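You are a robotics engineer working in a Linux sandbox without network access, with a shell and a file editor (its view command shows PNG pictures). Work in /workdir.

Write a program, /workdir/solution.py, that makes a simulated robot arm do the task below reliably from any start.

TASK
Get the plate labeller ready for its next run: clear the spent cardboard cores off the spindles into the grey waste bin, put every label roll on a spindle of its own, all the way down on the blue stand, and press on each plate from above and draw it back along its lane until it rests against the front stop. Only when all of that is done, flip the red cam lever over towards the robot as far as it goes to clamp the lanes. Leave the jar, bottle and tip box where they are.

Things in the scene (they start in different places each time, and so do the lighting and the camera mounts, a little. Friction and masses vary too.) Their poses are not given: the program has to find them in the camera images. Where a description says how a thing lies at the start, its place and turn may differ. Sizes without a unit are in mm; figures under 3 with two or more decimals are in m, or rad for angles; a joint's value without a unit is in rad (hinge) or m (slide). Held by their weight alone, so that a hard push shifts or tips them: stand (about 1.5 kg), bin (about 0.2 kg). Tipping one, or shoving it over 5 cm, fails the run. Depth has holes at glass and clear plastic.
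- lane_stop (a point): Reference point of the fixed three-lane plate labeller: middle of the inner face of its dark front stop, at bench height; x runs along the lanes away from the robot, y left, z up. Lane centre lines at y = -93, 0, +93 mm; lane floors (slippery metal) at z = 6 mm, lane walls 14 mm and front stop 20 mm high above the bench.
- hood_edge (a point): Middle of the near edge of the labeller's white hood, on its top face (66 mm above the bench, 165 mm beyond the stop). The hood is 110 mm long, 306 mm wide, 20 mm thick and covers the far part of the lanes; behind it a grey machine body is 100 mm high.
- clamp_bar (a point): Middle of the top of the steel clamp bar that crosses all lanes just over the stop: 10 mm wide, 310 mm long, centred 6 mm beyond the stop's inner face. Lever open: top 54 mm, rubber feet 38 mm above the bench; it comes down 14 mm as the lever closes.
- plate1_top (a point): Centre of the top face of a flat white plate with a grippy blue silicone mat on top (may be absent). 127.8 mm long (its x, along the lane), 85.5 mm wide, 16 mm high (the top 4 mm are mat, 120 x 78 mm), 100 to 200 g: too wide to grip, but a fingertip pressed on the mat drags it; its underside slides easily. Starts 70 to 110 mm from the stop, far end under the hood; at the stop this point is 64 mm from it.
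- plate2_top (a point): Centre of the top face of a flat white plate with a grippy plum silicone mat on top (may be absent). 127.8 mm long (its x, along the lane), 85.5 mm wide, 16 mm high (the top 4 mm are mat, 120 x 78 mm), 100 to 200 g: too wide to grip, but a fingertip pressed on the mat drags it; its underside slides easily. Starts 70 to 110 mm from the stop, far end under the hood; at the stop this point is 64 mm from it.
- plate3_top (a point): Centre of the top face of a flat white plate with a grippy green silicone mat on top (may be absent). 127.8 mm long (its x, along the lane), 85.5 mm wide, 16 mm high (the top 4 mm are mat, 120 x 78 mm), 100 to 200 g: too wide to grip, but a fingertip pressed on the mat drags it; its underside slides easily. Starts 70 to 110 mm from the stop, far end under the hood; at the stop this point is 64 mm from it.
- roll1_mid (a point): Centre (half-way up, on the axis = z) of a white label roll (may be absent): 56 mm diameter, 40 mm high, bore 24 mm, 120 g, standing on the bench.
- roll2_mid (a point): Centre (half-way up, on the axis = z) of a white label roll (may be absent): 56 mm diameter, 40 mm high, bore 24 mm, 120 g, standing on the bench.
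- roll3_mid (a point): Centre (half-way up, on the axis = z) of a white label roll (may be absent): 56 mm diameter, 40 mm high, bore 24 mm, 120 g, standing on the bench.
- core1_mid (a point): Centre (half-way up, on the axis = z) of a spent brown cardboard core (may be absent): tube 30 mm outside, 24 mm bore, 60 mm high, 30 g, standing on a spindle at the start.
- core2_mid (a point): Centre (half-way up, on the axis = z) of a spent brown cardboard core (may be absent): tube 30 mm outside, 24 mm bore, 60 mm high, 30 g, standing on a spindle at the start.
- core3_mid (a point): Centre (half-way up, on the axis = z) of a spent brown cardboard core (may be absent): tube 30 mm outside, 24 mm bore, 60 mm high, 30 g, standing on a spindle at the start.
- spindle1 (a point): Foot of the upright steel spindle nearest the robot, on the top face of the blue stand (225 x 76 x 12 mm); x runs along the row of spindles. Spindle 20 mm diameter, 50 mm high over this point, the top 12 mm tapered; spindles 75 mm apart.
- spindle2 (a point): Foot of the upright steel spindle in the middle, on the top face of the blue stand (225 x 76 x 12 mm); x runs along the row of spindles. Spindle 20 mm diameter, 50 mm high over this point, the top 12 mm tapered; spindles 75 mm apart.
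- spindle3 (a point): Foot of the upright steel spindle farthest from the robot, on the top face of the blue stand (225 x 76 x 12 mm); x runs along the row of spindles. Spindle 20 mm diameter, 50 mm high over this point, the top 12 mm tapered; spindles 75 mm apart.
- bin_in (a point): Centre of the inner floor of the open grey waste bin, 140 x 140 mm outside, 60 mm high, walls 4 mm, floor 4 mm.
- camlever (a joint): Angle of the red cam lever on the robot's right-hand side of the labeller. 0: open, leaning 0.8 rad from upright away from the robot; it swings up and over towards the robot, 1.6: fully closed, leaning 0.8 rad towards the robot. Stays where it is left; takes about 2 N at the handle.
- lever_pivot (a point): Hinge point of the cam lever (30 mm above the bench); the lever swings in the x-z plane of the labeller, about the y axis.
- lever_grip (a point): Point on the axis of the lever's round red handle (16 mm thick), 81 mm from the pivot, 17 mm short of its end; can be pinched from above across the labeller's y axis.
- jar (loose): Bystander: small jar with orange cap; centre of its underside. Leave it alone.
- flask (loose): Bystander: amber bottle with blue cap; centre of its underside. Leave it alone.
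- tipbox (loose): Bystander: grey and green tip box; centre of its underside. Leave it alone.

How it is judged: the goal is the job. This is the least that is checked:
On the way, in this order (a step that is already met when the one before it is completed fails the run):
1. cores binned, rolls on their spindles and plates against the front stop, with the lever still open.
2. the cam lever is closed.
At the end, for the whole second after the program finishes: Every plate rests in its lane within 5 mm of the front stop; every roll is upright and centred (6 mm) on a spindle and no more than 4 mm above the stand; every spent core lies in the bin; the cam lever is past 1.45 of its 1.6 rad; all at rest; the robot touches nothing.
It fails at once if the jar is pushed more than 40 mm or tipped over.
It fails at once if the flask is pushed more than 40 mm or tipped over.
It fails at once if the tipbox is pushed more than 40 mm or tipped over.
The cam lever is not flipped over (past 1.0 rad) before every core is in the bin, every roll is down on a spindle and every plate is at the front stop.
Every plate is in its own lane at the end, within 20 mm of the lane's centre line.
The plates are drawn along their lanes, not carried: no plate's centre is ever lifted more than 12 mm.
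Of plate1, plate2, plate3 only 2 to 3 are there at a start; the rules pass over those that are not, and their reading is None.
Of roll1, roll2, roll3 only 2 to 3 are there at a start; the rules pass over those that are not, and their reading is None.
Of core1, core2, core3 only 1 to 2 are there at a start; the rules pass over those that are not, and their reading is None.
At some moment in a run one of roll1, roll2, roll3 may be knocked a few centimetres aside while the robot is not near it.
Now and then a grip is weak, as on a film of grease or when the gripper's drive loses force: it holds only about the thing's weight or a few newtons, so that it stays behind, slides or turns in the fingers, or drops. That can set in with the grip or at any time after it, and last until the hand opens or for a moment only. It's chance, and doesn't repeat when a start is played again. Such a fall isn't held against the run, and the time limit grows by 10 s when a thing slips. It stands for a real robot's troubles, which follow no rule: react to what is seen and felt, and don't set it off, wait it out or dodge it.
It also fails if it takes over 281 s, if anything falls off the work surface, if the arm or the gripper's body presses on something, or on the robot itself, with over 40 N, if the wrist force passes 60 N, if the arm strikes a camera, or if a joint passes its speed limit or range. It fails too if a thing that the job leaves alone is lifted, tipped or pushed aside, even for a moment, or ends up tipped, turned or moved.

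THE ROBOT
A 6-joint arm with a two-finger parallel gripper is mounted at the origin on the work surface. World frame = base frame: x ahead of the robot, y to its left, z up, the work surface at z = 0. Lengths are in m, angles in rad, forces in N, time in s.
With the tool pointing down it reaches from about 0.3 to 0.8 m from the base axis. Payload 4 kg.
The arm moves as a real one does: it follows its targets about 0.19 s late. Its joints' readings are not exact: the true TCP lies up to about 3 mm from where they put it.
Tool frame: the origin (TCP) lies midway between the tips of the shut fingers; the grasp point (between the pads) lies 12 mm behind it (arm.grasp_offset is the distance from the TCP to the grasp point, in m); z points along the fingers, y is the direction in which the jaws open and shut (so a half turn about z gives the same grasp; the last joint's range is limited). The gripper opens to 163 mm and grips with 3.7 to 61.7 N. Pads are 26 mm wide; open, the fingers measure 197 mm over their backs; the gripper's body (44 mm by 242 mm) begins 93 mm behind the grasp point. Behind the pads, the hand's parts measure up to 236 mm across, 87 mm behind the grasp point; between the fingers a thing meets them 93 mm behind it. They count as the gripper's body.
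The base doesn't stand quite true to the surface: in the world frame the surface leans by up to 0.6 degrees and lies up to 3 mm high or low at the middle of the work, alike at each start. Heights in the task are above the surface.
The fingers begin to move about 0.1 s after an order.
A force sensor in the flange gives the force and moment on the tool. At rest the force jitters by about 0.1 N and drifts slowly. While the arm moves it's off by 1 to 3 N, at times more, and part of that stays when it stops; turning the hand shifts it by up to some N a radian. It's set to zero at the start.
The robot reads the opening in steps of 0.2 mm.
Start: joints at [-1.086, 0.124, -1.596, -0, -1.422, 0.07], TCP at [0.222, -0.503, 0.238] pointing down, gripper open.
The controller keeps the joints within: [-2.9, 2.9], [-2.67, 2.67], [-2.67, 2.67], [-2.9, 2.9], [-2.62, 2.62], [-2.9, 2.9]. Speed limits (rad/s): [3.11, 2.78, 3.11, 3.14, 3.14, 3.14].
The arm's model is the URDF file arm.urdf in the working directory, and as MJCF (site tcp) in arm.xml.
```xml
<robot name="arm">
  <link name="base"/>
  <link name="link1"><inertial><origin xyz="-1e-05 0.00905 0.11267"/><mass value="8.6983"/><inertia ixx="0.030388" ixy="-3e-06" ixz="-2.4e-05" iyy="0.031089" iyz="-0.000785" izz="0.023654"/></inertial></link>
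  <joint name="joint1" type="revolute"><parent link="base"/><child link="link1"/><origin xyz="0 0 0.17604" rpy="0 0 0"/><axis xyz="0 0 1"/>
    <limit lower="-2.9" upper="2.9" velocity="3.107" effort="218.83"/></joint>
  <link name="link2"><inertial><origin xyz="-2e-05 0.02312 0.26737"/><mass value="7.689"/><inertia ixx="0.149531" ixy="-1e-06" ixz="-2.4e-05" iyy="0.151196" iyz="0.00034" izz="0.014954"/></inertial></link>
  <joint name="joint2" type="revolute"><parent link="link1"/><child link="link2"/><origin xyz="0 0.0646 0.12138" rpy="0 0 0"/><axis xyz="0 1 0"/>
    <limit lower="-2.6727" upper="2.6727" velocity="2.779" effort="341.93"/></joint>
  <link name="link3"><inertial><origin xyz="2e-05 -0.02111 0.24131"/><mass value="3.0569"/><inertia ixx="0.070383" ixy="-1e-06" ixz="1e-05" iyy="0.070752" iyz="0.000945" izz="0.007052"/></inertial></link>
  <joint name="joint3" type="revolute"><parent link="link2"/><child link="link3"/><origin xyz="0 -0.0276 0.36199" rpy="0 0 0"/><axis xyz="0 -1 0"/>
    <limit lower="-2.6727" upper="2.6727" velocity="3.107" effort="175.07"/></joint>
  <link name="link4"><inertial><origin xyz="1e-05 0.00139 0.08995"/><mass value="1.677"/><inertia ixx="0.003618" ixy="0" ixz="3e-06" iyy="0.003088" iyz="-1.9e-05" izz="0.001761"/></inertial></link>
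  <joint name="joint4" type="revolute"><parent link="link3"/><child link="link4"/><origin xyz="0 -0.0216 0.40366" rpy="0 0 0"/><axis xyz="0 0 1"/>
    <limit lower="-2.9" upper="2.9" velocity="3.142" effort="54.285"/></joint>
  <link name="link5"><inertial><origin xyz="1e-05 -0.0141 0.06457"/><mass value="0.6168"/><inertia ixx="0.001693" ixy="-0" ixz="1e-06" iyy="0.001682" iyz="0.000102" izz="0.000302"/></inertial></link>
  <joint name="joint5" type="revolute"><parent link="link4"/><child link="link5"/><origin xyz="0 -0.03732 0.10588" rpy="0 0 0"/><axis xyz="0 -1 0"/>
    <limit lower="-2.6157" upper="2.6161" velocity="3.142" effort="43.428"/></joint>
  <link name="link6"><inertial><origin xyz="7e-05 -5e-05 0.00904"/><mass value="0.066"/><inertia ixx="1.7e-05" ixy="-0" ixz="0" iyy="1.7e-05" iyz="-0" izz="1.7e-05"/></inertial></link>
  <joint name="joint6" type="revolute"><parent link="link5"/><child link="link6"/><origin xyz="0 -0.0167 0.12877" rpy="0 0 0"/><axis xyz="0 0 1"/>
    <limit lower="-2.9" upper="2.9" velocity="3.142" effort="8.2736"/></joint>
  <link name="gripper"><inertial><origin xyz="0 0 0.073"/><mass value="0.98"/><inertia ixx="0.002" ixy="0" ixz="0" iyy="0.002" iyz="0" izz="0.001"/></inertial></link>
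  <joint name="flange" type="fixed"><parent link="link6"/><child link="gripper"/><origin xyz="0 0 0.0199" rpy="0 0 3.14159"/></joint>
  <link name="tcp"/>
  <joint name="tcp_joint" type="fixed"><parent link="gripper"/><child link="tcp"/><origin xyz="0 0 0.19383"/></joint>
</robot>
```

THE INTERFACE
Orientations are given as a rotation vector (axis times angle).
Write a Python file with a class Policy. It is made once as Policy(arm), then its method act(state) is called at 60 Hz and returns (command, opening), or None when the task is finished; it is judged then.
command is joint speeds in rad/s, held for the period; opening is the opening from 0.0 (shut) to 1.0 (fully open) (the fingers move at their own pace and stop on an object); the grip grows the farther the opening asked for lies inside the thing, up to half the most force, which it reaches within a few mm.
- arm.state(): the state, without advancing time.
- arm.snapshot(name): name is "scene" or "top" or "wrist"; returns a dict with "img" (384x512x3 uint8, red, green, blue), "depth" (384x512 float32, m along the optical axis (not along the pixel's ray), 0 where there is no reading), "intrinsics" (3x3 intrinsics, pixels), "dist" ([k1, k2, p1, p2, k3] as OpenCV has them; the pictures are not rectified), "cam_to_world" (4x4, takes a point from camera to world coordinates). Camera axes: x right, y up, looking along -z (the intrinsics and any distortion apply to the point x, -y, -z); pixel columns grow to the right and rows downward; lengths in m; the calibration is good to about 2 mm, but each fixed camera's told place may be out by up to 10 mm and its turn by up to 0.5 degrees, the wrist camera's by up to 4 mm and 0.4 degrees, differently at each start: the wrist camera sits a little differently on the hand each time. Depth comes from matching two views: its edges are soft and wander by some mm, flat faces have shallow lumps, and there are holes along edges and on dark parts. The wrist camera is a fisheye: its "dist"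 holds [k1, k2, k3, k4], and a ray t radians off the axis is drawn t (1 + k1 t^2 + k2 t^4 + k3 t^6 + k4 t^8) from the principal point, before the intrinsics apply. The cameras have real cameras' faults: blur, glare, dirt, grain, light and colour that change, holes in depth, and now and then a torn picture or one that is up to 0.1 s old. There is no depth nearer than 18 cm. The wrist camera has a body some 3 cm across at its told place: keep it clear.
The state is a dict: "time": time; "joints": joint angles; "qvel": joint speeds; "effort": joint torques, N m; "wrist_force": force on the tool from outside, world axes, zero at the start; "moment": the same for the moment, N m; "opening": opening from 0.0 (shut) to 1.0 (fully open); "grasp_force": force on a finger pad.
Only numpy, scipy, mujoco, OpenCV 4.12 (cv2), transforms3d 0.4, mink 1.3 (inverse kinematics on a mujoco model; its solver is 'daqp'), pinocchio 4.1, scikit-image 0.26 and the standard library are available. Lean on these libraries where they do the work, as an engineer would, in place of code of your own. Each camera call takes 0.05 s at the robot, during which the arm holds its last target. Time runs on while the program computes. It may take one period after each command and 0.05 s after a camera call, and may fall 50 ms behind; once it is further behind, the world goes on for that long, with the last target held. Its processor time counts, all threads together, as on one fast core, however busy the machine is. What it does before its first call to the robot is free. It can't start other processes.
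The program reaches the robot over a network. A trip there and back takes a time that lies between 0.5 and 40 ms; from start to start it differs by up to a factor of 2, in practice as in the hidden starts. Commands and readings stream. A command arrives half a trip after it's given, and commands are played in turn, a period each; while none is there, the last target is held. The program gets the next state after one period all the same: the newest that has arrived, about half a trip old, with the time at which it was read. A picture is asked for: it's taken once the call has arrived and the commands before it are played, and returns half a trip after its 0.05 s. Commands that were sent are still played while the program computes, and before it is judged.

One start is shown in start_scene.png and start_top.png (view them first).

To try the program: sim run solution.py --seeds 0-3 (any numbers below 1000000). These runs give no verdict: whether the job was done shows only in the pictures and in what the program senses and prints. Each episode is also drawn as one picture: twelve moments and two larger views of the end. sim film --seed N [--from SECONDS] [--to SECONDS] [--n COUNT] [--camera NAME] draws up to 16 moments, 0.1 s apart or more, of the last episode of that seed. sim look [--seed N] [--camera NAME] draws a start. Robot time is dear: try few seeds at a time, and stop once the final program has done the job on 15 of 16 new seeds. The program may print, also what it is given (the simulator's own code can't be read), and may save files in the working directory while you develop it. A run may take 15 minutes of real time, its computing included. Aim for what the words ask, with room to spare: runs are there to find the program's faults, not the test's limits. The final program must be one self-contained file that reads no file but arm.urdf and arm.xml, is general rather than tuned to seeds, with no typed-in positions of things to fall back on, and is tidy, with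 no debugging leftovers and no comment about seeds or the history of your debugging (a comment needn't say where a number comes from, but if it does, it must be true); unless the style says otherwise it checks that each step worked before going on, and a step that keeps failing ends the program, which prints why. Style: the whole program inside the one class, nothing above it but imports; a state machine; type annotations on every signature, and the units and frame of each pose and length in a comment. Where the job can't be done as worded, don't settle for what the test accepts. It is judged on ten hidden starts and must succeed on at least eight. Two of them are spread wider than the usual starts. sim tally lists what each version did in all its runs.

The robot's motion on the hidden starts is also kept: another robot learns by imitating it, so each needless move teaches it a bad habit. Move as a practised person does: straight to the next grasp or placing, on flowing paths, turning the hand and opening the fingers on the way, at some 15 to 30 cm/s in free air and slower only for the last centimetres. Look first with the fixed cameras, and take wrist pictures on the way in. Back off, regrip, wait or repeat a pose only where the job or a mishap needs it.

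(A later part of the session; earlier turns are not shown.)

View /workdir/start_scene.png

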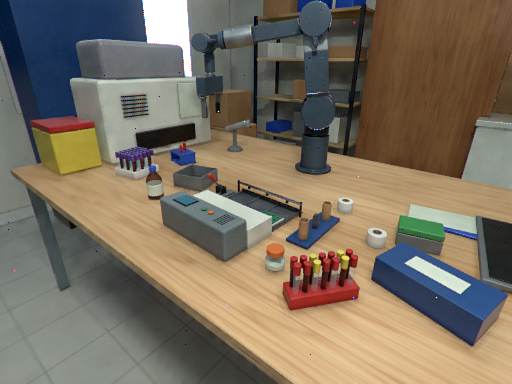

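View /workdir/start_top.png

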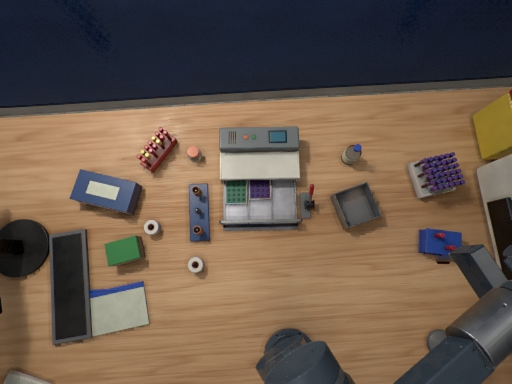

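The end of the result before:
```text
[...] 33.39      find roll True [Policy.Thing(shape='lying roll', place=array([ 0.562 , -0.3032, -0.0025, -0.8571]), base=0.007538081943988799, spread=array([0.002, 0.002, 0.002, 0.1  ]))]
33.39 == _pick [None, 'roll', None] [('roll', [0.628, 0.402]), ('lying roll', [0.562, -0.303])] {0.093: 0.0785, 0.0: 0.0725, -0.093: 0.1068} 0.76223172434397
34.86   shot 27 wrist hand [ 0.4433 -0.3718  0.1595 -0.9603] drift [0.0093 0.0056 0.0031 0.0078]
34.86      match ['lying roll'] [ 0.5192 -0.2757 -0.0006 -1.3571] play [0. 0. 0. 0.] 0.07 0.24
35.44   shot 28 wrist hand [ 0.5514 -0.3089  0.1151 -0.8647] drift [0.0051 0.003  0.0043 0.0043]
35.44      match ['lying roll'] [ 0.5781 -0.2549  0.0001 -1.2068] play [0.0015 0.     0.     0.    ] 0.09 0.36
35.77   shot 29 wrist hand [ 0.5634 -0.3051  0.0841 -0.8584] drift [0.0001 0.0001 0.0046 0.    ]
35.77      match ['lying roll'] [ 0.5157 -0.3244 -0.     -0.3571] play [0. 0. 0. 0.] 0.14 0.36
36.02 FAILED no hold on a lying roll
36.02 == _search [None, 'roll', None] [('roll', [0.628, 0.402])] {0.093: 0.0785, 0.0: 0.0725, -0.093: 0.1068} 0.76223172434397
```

```bash
cd /workdir; python - <<'E'
import sys; sys.path.insert(0,'dev'); from ed import Ed
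e=Ed()
e.between('''    def _see_rolls(''','''    def _over_stand''','''    def _see_rolls(self, shot: Shot) -> None:
        """Notes from a top picture where a roll has been knocked to, or one that was hidden before."""
        seen = self._find_rolls(shot)
        known = [thing for thing in self.loose if thing.shape == "roll"]
        distances = cdist(*(np.reshape([thing.place[:2] for thing in things], (-1, 2)) for things in (seen, known)))
        vacated = np.array([self._is_bare(shot, thing.place) for thing in known], bool)
        pairs = dict(zip(*linear_sum_assignment(distances + ((distances > 0.02) & ~vacated))))
        for i, roll in enumerate(seen):
            if i not in pairs:
                roll.place[2] = self.stand.place[2]
                self.loose.append(roll)
            elif distances[i, pairs[i]] > 0.012:
                known[pairs[i]].place[:2], known[pairs[i]].base = roll.place[:2], 0.0

    def _is_bare(self, shot: Shot, place: np.ndarray) -> bool:
        """Whether the picture shows bare bench at a place."""
        heights = self._around(shot, place, 0.02, 0.02)[:, 2]
        return np.count_nonzero(heights < 0.008) > max(40, 0.6 * len(heights))

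    def _find_missing(self, shot: Shot) -> bool:
        """Looks for the lost roll or core: on a spindle, in the bin, or wherever the height map has grown."""
        if shot.camera == "wrist":
            before = self.spindles.count(self.missing)
            self._see_stand(shot)
            if self.spindles.count(self.missing) > before:
                return True
        heights, cells = self._height_map(shot, 0.15), self._map_points()
        scenery = self._scenery()
        growth = heights - cv2.dilate(scenery, np.ones((3, 3)))
        grown = (growth > 0.009) & (np.abs(np.linalg.norm(cells, axis=2) - 0.53) < 0.29)
        if self.missing == "core":
            in_bin = np.all(np.abs(self._local(self.bin.place, cells)) < 0.070, axis=2)
            volume = np.pi / 4 * self.CORE_WIDTH ** 2 * self.CORE_HEIGHT
            if growth[grown & in_bin].sum() * self.MAP_CELL ** 2 > (self.binned + 0.6) * volume:
                self.binned += 1
                return True
            grown &= ~in_bin
        count, labels = cv2.connectedComponents(cv2.morphologyEx(grown.view(np.uint8), cv2.MORPH_OPEN, np.ones((2, 2))))
        best, found = 0.3, None
        for blob in (labels == label for label in range(1, count)):
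            if not 10 < np.count_nonzero(blob) < 220:
                continue
            top = float(np.percentile(heights[blob], 85))
            centre = np.array([*cells[blob].mean(0), 0.0, 0.0])
            if self.missing == "roll" and not self._is_white(shot, centre, top):
                continue
            for shape in (self.missing, "lying " + self.missing):
                base = top - self.TALLNESS[shape]
                if -0.008 < base < scenery[cv2.dilate(blob.view(np.uint8), np.ones((5, 5))) > 0].max() + 0.010:
                    turns = np.linspace(-np.pi / 2, np.pi / 2, 17) if "lying" in shape else np.zeros(1)
                    match = self._match(shot, self.SHAPES[shape], centre, base, 0.02, turns, 0.002)
                    if match.fit > max(best, self.SURE * match.shown):
                        best, found = match.fit, self.Thing(shape, match.place, max(base, 0.0))
        if found:
            if shot.camera == "top":
                found.place[2] = self.stand.place[2]
            self.loose.append(found)
        return found is not None

''')
e.rep("match.fit < 0.65 * match.shown","match.fit < self.SURE * match.shown")
e.rep("    # Height map of the work area","    SURE = 0.6  # least fit of an outline, as a share of what is shown of it\n\n    # Height map of the work area")
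e.rep('''  # of the TCP

    SURE''','''  # of the TCP
    SURE''')
e.between('''        return len(colours) > 0 and''','''    def _around''','''        bench = shot.raw["img"][::4, ::4][np.abs(shot.height[::4, ::4]) < 0.004]
        if min(len(colours), len(bench)) == 0:
            return False
        colour = np.percentile(colours, 70, axis=0)
        return bool(colour.min() > max(0.7 * colour.max(), 0.7 * np.median(bench.min(1))))

''')
e.rep("is white, as a roll's is and a core's is not.","is as white as a roll.")
e.rep('''        cells = self._map_points()
        for thing in self.loose:
''','''        shoulders = cv2.dilate((self.relief > 0.122).view(np.uint8), np.ones((9, 9))) > 0
        self.relief[shoulders] = np.maximum(self.relief[shoulders], 0.1)  # glass under a tall cap gives no depth
        cells = self._map_points()
        for thing in self.loose:
''')
# head for
e.rep('''    def _reach(self''','''    def _head_for(self, goal: np.ndarray) -> Motion:
        """Covers most of a long way to a hand pose, then checks the rolls while the arm does not yet hide them."""
        if np.linalg.norm(goal[:2] - self.lead[:2]) > 0.35:
            if not (yield from self._travel(goal, short=0.19)):
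                return False
            if self.loose:
                self._see_rolls(self._shoot("top"))
        return True

    def _reach(self''')
e.rep('''        grip = self.GRIP_HEIGHT["core"]
        _, turn, gap = self._fit_hand(self._at(self.stand, self.SPINDLES[index], 0, self.STAND_TOP + grip),
                                      self.CORE_WIDTH + 0.004, 0.5)

        def aim() -> np.ndarray:
            return self._at(self.stand, self.SPINDLES[index], 0, self.STAND_TOP + grip, turn)
''','''        grip, turn = self.GRIP_HEIGHT["core"], 0.0

        def aim() -> np.ndarray:
            return self._at(self.stand, self.SPINDLES[index], 0, self.STAND_TOP + grip, turn)
''')
e.rep('''        self.gap = gap
        if not ((yield from self._reach(aim, look)) and (yield from self._grip(self.CORE_WIDTH))):
            self._failed("no hold on a core")
            self.gap = gap
''','''        self._open(self.CORE_WIDTH + 0.034)
        yield from self._head_for(aim() + [0, 0, 0.1, 0, 0])
        _, turn, gap, _ = self._fit_hand(aim(), self.CORE_WIDTH + 0.004, 0.5)
        self._open(gap)
        if not ((yield from self._reach(aim, look)) and (yield from self._grip(self.CORE_WIDTH))):
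            self._failed("no hold on a core")
            self._open(gap)
''')
e.between('''    def _pick(self''','''    def _mount_roll''','''    def _pick(self) -> State:
        """Picks up the nearest loose thing, cores before rolls."""
        due = [thing for thing in self.loose if "core" in thing.shape] or self.loose
        thing = due[int(np.argmin([np.linalg.norm(thing.place[:2] - self.lead[:2]) for thing in due]))]
        kind, lying = thing.shape.split()[-1], "lying" in thing.shape
        facing = self.stand.place[3]  # rad, the yaw at which things are put down
        thing.place[3] = facing + (self._wrap(thing.place[3] - facing, np.pi) if lying else 0.0)
        grasps = [(0.0, self.ROLL_WIDTH if kind == "roll" else self.CORE_WIDTH)]  # turn (rad) and width (m)
        if thing.shape == "lying core":  # may also be taken by its ends
            grasps.append((-np.copysign(np.pi / 2, thing.place[3] - facing), self.CORE_HEIGHT))
        (turn, width), planned, tight, sighted = grasps[0], np.full(2, np.inf), False, False

        def aim() -> np.ndarray:
            nonlocal turn, width, planned, tight
            height = thing.base + self.GRIP_HEIGHT[thing.shape]
            if np.linalg.norm(thing.place[:2] - planned) > 0.010:
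                planned = thing.place[:2].copy()
                fits = [self._fit_hand(self._at(thing, 0, 0, height, turn), width, 0.1 if lying else np.pi / 2)
                        for turn, width in grasps]
                best = fits.index(max(fits))
                turn, width, tight = grasps[best][0] + fits[best].turn, grasps[best][1], fits[best].room < 0.002
                self._open(fits[best].gap)
            return self._at(thing, 0, 0, height, turn)

        def look() -> bool:
            nonlocal sighted
            sighted |= self._see(self._shoot("wrist"), thing, 0.035 if sighted else 0.08)
            return sighted or np.linalg.norm(self.hand[:2] - thing.place[:2]) > 0.04

        def cramped() -> bool:
            return tight

        self._open(width + 0.030)
        yield from self._head_for(self._at(thing, 0, 0, 0.11))
        self.loose.remove(thing)
        if not ((yield from self._reach(aim, look, cramped=cramped)) and sighted and (yield from self._grip(width))):
            self._failed(f"no hold on a {thing.shape}")
            self.missing = kind
            return "search"
        self.held, self.hang = thing, self.hand[2] - thing.place[2] - thing.base
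        if not (yield from self._move(self._raised(0.05), self.NEAR)):
            return self._lost()
        return "bin core" if kind == "core" else "set down" if lying else "mount roll"

''')
e.rep('''        fits = [self._fit_hand(seat, self.ROLL_WIDTH, 0.5) for seat in seats]
''','''        nearest = seats[int(np.argmin([np.linalg.norm(seat[:2] - self.lead[:2]) for seat in seats]))]
        if not (yield from self._head_for(nearest + [0, 0, 0.085, 0, 0])):
            return self._lost()
        fits = [self._fit_hand(seat, self.ROLL_WIDTH, 0.5) for seat in seats]
''')
e.rep("index, (_, turn, gap) = free[best]","index, (_, turn, gap, _) = free[best]")
e.rep('''        gap: float  # m, opening
''','''        gap: float  # m, opening
        room: float  # m left around the hand
''')
e.rep("float(turn), width + 2 * slack))","float(turn), width + 2 * slack, room))")
e.rep("merit: float  # m, mostly the room that is left","merit: float  # m, the room, with a little for a wide opening and a small turn")
e.between('''    def _reach(self''','''    def _grip(''','''    def _reach(self, aim: Callable[[], np.ndarray], look: Callable[[], bool], drop: float = 0.1, looks: int = 3,
               cramped: Callable[[], bool] = bool) -> Motion:
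        """Travels to `drop` (m) above the hand pose aim() and comes down on it, with look() on the way.

        If cramped(), the fingers may touch something, so they feel their way down.
        """
        def above(rise: float) -> np.ndarray:
            return aim() + [0, 0, rise, 0, 0]

        if looks and not ((yield from self._travel(above(drop), short=0.05)) and look()):
            return False
        for _ in range(self.TRIES):
            if not (yield from self._travel(above(drop))):
                return False
            for count, rise in ((2, max(drop - 0.045, 0.018)), (3, 0.018)):
                if not (yield from self._move(above(0.055 if cramped() else rise), 0.13)):
                    return False
                if cramped():
                    yield from self._settle()
                if looks >= count and not look():
                    self._halt()
                    return False
                change = aim() - self.lead
                if np.linalg.norm(change[:2]) > 0.010 or abs(change[3]) > 0.2:
                    self._halt()  # the thing is not where it was: come in afresh
                    break
                self.lead[:2] += change[:2]
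            else:
                self._tare()
                speed, limit = (self.TOUCH, 6.0) if cramped() else (0.07, self.BUMP)
                return (yield from self._move(aim(), speed, limit))
        return False

''')
e.t=e.t.replace("        self.gap = 0.0\n","        self._open(0.0)\n").replace("        self.gap = gap = self.HANDLE_WIDTH + 0.030  # m\n","        gap = self.HANDLE_WIDTH + 0.030  # m\n        self._open(gap)\n").replace("self.gap = max(self.gap, 0.10)","self._open(max(self.gap, 0.10))").replace("self.gap = width - self.FIRM","self._open(width - self.FIRM)")
e.save()
E
cat > dev/drop.py <<'E'
import sys; sys.path.insert(0,'/workdir/dev')
import wrap, numpy as np
class Policy(wrap.Policy):
    """Test only: lets go of carried things at a random point of the way."""
    P=0.6
    def __init__(self,arm):
        super().__init__(arm); self.rng=np.random.default_rng(); self.was=None; self.at=None; self.until=0; self.n=0
    def act(self,s):
        r=super().act(s)
        if r is None: return r
        if self.held is not None and self.held is not self.was and self.st in('_bin_core','_mount_roll'):
            self.was=self.held; goal=self.bin.place if self.st=='_bin_core' else self.stand.place
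            T=np.linalg.norm(goal[:2]-self.hand[:2])/0.27+0.7
            self.at=s['time']+self.rng.uniform(0.1,T) if self.rng.random()<self.P and self.n<6 else None
        if self.at and s['time']>self.at:
            self.at=None
            if self.held: self.until=s['time']+0.15; self.w=s['opening']+0.015; self.n+=1; print('%.1f DROP'%s['time'],self.held.shape,self.hand[:3]); self.note('DROP')
        return (r[0],self.w) if s['time']<self.until else r
E
rm data/r*; sim run dev/drop.py --seeds 8-11
```

```text
seed 8: ran (77.3 s, 0.8 s of it while the program computed)
  peaks (forces smoothed over 0.04 s; joint_speed as a share of its limit): {'wrist_N': 22.44, 'joint_speed': 0.33}
  printed:
    data/r3603686
    7.6 DROP core [ 0.4626 -0.0368  0.1268]
    7.8 s: lost hold of a core
    11.5 s: no hold on a core
    12.3 s: no hold on a lying core
    19.4 DROP core [ 0.5518 -0.3092  0.1218]
    19.6 s: lost hold of a core
    26.3 DROP core [0.523  0.1016 0.1272]
    26.5 s: lost hold of a core
    36.8 DROP roll [ 0.4069 -0.3431  0.0765]
    37.0 s: lost hold of a roll
    41.3 DROP roll [ 0.4161 -0.1487  0.0817]
    41.5 s: lost hold of a roll
    46.0 DROP roll [0.4248 0.1206 0.0923]
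    46.1 s: lost hold of a roll
    data/r3603686 lean -0.813 [None, 'roll', 'roll'] 2 plates left {}
seed 9: ran (86.2 s, 0.73 s of it while the program computed)
  peaks (forces smoothed over 0.04 s; joint_speed as a share of its limit): {'wrist_N': 34.27, 'joint_speed': 0.45}
  printed:
    data/r3602256
    14.8 DROP core [0.6635 0.2382 0.1244]
    15.0 s: lost hold of a core
    20.1 s: no hold on a core
    27.1 DROP core [0.6592 0.1296 0.1323]
    27.3 s: lost hold of a core
    31.4 s: no hold on a core
    42.1 DROP roll [ 0.3982 -0.3075  0.0825]
    42.3 s: lost hold of a roll
    45.8 s: lost hold of a roll
    50.5 DROP roll [0.4783 0.0596 0.1064]
    50.7 s: lost hold of a roll
    61.9 DROP roll [0.419  0.3865 0.0891]
    62.1 s: lost hold of a roll
    66.2 DROP roll [0.5121 0.242  0.0975]
    66.4 s: lost hold of a roll
    data/r3602256 lean -0.812 ['roll', 'roll', None] 2 plates left {}
seed 10: ran (68.93 s, 0.77 s of it while the program computed)
  peaks (forces smoothed over 0.04 s; joint_speed as a share of its limit): {'wrist_N': 27.01, 'joint_speed': 0.29}
  printed:
    data/r4254423
    6.7 DROP core [ 0.5745 -0.0703  0.1491]
    6.9 s: lost hold of a core
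    11.0 DROP lying core [ 0.5824 -0.3547  0.1479]
    11.1 s: lost hold of a core
    24.8 DROP roll [0.4924 0.0628 0.1098]
    25.0 s: lost hold of a roll
    26.4 s: no hold on a lying roll
    36.9 DROP roll [0.5035 0.0999 0.1045]
    37.1 s: lost hold of a roll
    data/r4254423 lean -0.799 ['roll', 'roll', 'roll'] 2 plates left {}
seed 11: ran (55.46 s, 0.47 s of it while the program computed)
  peaks (forces smoothed over 0.04 s; joint_speed as a share of its limit): {'wrist_N': 22.18, 'joint_speed': 0.53}
  printed:
    data/r4417571
    7.6 DROP core [ 0.4998 -0.2764  0.1244]
    7.8 s: lost hold of a core
    20.2 DROP roll [ 0.3697 -0.25    0.0788]
    20.4 s: lost hold of a roll
    23.3 s: no hold on a lying roll
    29.3 DROP roll [0.4809 0.1599 0.1042]
    29.5 s: lost hold of a roll
    data/r4417571 lean -0.812 ['roll', None, 'roll'] 2 plates left {}
seed 8 drawn, picture: /workdir/pics/film_24_8.png
seed 9 drawn, picture: /workdir/pics/film_24_9.png
seed 10 drawn, picture: /workdir/pics/film_24_10.png
seed 11 drawn, picture: /workdir/pics/film_24_11.png
4 run
```

```bash
cd /workdir; for f in r3603686 r3602256 r4254423 r4417571; do echo "#### $f"; grep -B14 -A9 "FAILED no hold" data/$f.txt | grep -v "'stand'" | sed 's/drift.*//; s/play \[[^]]*\]//; s/{0.*//; s/Policy.Thing//; s/spread.*//' | cut -c1-170; done
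```

View /workdir/pics/film_24_9.png

View /workdir/pics/film_24_10.png

```text
#### r3603686
8.42      find core False 
8.42   shot 7 top hand [ 0.509  -0.1807  0.1246  0.0176] 
8.42      match ['core'] [ 0.3213 -0.6429 -0.0007  0.    ]  0.58 0.93
8.42      match ['lying core'] [ 0.338  -0.643  -0.0006 -0.2362]  0.52 0.92
8.42      match ['lying core'] [ 0.4826 -0.1031  0.0034 -1.1848]  0.38 0.85
8.42      find core True [(shape='core', place=array([ 0.3213, -0.6429,  0.0024,  0.    ]), base=0.004476564526557925, 
8.42 == _pick [None, None, 'core'] [('roll', [0.403, -0.419]), ('roll', [0.618, 0.281]), ('core', [0.321, -0.643])] 
9.78   shot 8 top hand [ 0.4275 -0.3838  0.1266  0.0156] 
9.78      match ['roll'] [0.6185 0.2806 0.0063 0.    ]  0.83 0.9
9.78      fit [ 0.3213 -0.6429  0.0348  0.0162  0.    ] 0.03 Fit(merit=np.float64(0.006480506062849321), turn=0.2855993321445267, gap=0.06, room=np.float64(0.001051704727
10.34   shot 9 wrist hand [ 0.3747 -0.5123  0.1297  0.0908] 
10.34      match ['core'] [ 0.3875 -0.7049 -0.0034  0.0162]  0.14 0.14
11.46   shot 10 wrist hand [ 0.3218 -0.6427  0.0917  0.3023] 
11.46      match ['core'] [ 0.286  -0.5788 -0.004   0.0162]  0.16 0.16
11.46 FAILED no hold on a core
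11.46 == _search [None, None, 'core'] [('roll', [0.403, -0.419]), ('roll', [0.618, 0.281])] 
12.07   shot 11 wrist hand [ 0.3222 -0.6435  0.1133  0.3024] 
12.07      match ['core'] [ 0.3132 -0.6454 -0.004   0.    ]  0.46 0.89
12.07      match ['lying core'] [ 0.3186 -0.6367 -0.004  -1.3931]  0.45 0.86
12.07      find core False 
12.07   shot 12 top hand [ 0.3222 -0.6435  0.1133  0.3024] 
12.07      match ['core'] [ 0.333  -0.6337 -0.0006  0.    ]  0.33 0.82
12.07      match ['lying core'] [ 0.3225 -0.617  -0.0006  0.4591]  0.33 0.54
12.07      match ['lying core'] [ 0.484  -0.1063  0.0035 -0.9285]  0.38 0.89
12.07      find core True [(shape='lying core', place=array([ 0.3225, -0.617 ,  0.0024,  0.4591]), base=0.050162301659584047, 
12.07 == _pick [None, None, 'core'] [('roll', [0.403, -0.419]), ('roll', [0.618, 0.281]), ('lying core', [0.323, -0.617])] 
12.07      fit [ 0.3225 -0.617   0.0625  0.4591  0.    ] 0.03 Fit(merit=np.float64(0.0011185062318451143), turn=0.0, gap=0.06, room=np.float64(-0.004881493768154886))
12.07      fit [ 0.3225 -0.617   0.0625 -1.1117  0.    ] 0.06 Fit(merit=np.float64(-0.00832628365018393), turn=0.0, gap=0.09, room=np.float64(-0.01432628365018393))
12.34   shot 13 wrist hand [ 0.3218 -0.6428  0.1154  0.3024] 
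12.34      match ['lying core'] [ 0.2691 -0.5778 -0.0041  0.1988]  0.24 0.24
12.34 FAILED no hold on a lying core
12.34 == _search [None, None, 'core'] [('roll', [0.403, -0.419]), ('roll', [0.618, 0.281])] 
12.80   shot 14 wrist hand [ 0.3219 -0.643   0.1241  0.3024] 
12.80      match ['core'] [ 0.3136 -0.6453 -0.0041  0.    ]  0.46 0.91
12.80      match ['lying core'] [ 0.3181 -0.6357 -0.0041 -1.3703]  0.47 0.86
12.80      find core False 
12.80   shot 15 top hand [ 0.3219 -0.643   0.1241  0.3024] 
12.80      match ['core'] [ 0.3288 -0.6371 -0.0005  0.    ]  0.39 0.77
12.80      match ['lying core'] [ 0.3374 -0.6206 -0.0003 -1.3538]  0.33 0.67
#### r3602256
15.53      match ['core'] [0.6578 0.1794 0.0042 0.    ]  0.46 0.75
15.53      find core True [(shape='core', place=array([0.6578, 0.1794, 0.0042, 0.    ]), base=0.0003089369833469413, 
15.53 == _pick [None, None, None] [('roll', [0.379, -0.395]), ('roll', [0.473, 0.369]), ('core', [0.658, 0.179])] 
15.53      fit [0.6578 0.1794 0.0325 0.035  0.    ] 0.03 Fit(merit=np.float64(0.013429606010699261), turn=-1.2851969946503699, gap=0.06, room=np.float64(0.01))
15.93   shot 14 wrist hand [ 0.6477  0.1048  0.1426 -0.0426] 
15.93      match ['core'] [0.5858 0.1575 0.0038 0.035 ]  0.13 0.13
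16.97   shot 15 wrist hand [ 0.6572  0.1729  0.1272 -1.1885] 
16.97      match ['core'] [0.6679 0.2396 0.0044 0.035 ]  0.37 0.38
16.97      fit [0.6678 0.2394 0.0327 0.035  0.    ] 0.03 Fit(merit=np.float64(0.016), turn=0.0, gap=0.06, room=np.float64(0.01))
18.30   shot 16 wrist hand [ 0.667   0.234   0.1274 -0.0318] 
18.30      match ['core'] [0.6331 0.2021 0.0043 0.035 ]  0.13 0.15
18.64   shot 17 wrist hand [0.6688 0.2386 0.0962 0.0316] 
18.64      match ['core'] [0.6566 0.203  0.0046 0.035 ]  0.22 0.22
20.14 FAILED no hold on a core
20.14 == _search [None, None, None] [('roll', [0.379, -0.395]), ('roll', [0.473, 0.369])] 
21.09   shot 18 wrist hand [0.6685 0.2398 0.1132 0.0355] 
21.09      match ['core'] [0.6567 0.1856 0.0045 0.    ]  0.47 0.5
21.09      find core True [(shape='core', place=array([0.6567, 0.1856, 0.0045, 0.    ]), base=0.00019584089517593606, 
21.09 == _pick [None, None, None] [('roll', [0.379, -0.395]), ('roll', [0.473, 0.369]), ('core', [0.657, 0.186])] 
21.09      fit [0.6567 0.1856 0.0327 0.0293 0.    ] 0.03 Fit(merit=np.float64(0.013715205342843787), turn=-1.1423973285781066, gap=0.06, room=np.float64(0.01))
21.27   shot 19 wrist hand [0.6675 0.2394 0.1139 0.0355] 
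21.27      match ['core'] [0.6567 0.1854 0.0045 0.0293]  0.47 0.49
--
27.85   shot 25 wrist hand [ 0.6479 -0.0207  0.1492 -1.115 ] 
27.85      match ['core'] [0.5904 0.0041 0.0024 0.    ]  0.69 0.86
27.85      match ['lying core'] [0.5746 0.0014 0.0023 0.2903]  0.43 0.45
27.85      find core True [(shape='core', place=array([0.5904, 0.0041, 0.0024, 0.    ]), base=0.0, 
27.85 == _pick [None, None, None] [('roll', [0.379, -0.395]), ('roll', [0.473, 0.369]), ('core', [0.59, 0.004])] 
27.85      fit [0.5904 0.0041 0.0304 0.0293 0.    ] 0.03 Fit(merit=np.float64(0.0006824906476392651), turn=0.0, gap=0.052, room=np.float64(-0.003717509352360735))
28.12   shot 26 wrist hand [ 0.6468 -0.0212  0.1484 -1.1012] 
28.12      match ['core'] [0.5785 0.0129 0.0022 0.0293]  0.47 0.5
28.12      fit [0.5792 0.0124 0.0302 0.0293 0.    ] 0.03 Fit(merit=np.float64(2.8380394420376293e-05), turn=-0.9995976625058433, gap=0.06, room=np.float64(-0.003972424280
29.18   shot 27 wrist hand [ 0.5788  0.0115  0.0866 -0.9709] 
29.18      match ['core'] [0.579  0.0129 0.003  0.0293]  0.68 0.91
29.25   shot 28 wrist hand [ 0.5791  0.0118  0.0859 -0.9708] 
29.25      match ['core'] [0.5798 0.0133 0.0026 0.0293]  0.68 0.9
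31.40 FAILED no hold on a core
31.40 == _search [None, None, None] [('roll', [0.379, -0.395]), ('roll', [0.473, 0.369])] 
32.15   shot 29 wrist hand [ 0.581   0.0129  0.1142 -0.9708] 
32.15      match ['lying core'] [0.5623 0.0073 0.003  0.4395]  0.87 0.89
32.15      find core True [(shape='lying core', place=array([0.5623, 0.0073, 0.003 , 0.4395]), base=0.021916077733039857, 
32.15 == _pick [None, None, None] [('roll', [0.379, -0.395]), ('roll', [0.473, 0.369]), ('lying core', [0.562, 0.007])] 
32.15      fit [0.5623 0.0073 0.0349 0.4395 0.    ] 0.03 Fit(merit=np.float64(0.016), turn=0.0, gap=0.06, room=np.float64(0.01))
32.15      fit [ 0.5623  0.0073  0.0349 -1.1313  0.    ] 0.06 Fit(merit=np.float64(0.014321067709401246), turn=0.0, gap=0.08199999999999999, room=np.float64(0.00992106770
32.15   shot 30 wrist hand [ 0.581   0.0129  0.1142 -0.9708] 
#### r4254423
24.78 DROP
24.97 FAILED lost hold of a roll
24.97 == _search [None, None, None] [('roll', [0.518, 0.272]), ('roll', [0.531, 0.431])] 
25.58   shot 24 wrist hand [0.4944 0.1326 0.114  0.0657] 
25.58      match ['roll'] [ 0.5167  0.031  -0.0015  0.    ]  0.3 0.78
25.58      match ['lying roll'] [ 0.5194  0.0393 -0.0014 -0.1702]  0.51 0.82
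25.58      find roll True [(shape='lying roll', place=array([ 0.5194,  0.0393, -0.0014, -0.1702]), base=0.0033248456716537464, 
25.58 == _pick [None, None, None] [('roll', [0.518, 0.272]), ('roll', [0.531, 0.431]), ('lying roll', [0.519, 0.039])] 
25.58      fit [ 0.5194  0.0393  0.0159 -0.1702  0.    ] 0.056 Fit(merit=np.float64(0.016), turn=0.0, gap=0.086, room=np.float64(0.01))
25.82   shot 25 wrist hand [0.4934 0.1326 0.1155 0.0656] 
25.82      match ['lying roll'] [ 0.4287 -0.025  -0.0025 -0.2945]  0.09 0.09
26.40   shot 26 wrist hand [ 0.5168  0.0505  0.1113 -0.1417] 
26.40      match ['lying roll'] [ 0.4983  0.135  -0.0003 -0.519 ]  0.13 0.14
26.40 FAILED no hold on a lying roll
26.40 == _search [None, None, None] [('roll', [0.518, 0.272]), ('roll', [0.531, 0.431])] 
26.86   shot 27 wrist hand [ 0.5164  0.0499  0.1133 -0.1436] 
26.86      match ['roll'] [ 0.5178  0.0284 -0.0014  0.    ]  0.35 0.84
26.86      match ['lying roll'] [ 0.5172  0.0379 -0.0013 -0.4054]  0.51 0.86
26.86      find roll False 
26.86   shot 28 top hand [ 0.5164  0.0499  0.1133 -0.1436] 
26.86      find roll False 
28.24   shot 29 wrist hand [0.419  0.041  0.2203 0.0627] 
#### r4417571
21.03   shot 18 wrist hand [ 0.4061 -0.1128  0.1147 -0.0017] 
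21.03      find roll False 
21.03   shot 19 top hand [ 0.4061 -0.1128  0.1147 -0.0017] 
21.03      match ['roll'] [ 0.3916 -0.1947 -0.0003  0.    ]  0.24 0.32
21.03      match ['roll'] [ 0.4941 -0.3726 -0.0012  0.    ]  0.2 0.93
21.03      match ['lying roll'] [ 0.5054 -0.3697 -0.0012  1.3458]  0.61 0.9
21.03      find roll True [(shape='lying roll', place=array([ 0.5054, -0.3697,  0.0004,  1.3458]), base=0.0, 
21.03 == _pick [None, None, None] [('roll', [0.52, 0.267]), ('lying roll', [0.505, -0.37])] 
21.03      fit [ 0.5054 -0.3697  0.0144  1.3458  0.    ] 0.056 Fit(merit=np.float64(-8.668295418969921e-05), turn=0.1, gap=0.07, room=np.float64(-0.0026866829541896996))
22.16   shot 20 wrist hand [ 0.4586 -0.2415  0.1164  0.7479] 
22.16      match ['lying roll'] [ 0.4748 -0.3032 -0.0017  0.8458]  0.19 0.19
23.31   shot 21 wrist hand [ 0.5059 -0.3695  0.0713  1.4462] 
23.31      match ['lying roll'] [ 0.436  -0.4026 -0.0032  1.3386]  0.09 0.1
23.31 FAILED no hold on a lying roll
23.31 == _search [None, None, None] [('roll', [0.52, 0.267])] 
24.04   shot 22 wrist hand [ 0.5071 -0.3707  0.1142  1.4462] 
24.04      match ['roll'] [ 0.3899 -0.1959 -0.0034  0.    ]  0.84 0.86
24.04      match ['roll'] [ 0.4997 -0.3547 -0.0021  0.    ]  0.11 0.82
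24.04      match ['lying roll'] [ 0.4969 -0.369  -0.0021 -0.1527]  0.33 0.82
24.04      find roll True [(shape='roll', place=array([ 0.3899, -0.1959, -0.0034,  0.    ]), base=0.0016827090084552757, 
24.04 == _pick [None, None, None] [('roll', [0.52, 0.267]), ('roll', [0.39, -0.196])] 
24.04      fit [ 0.3899 -0.1959  0.0083  0.0003  0.    ] 0.056 Fit(merit=np.float64(0.016), turn=0.0, gap=0.086, room=np.float64(0.01))
```

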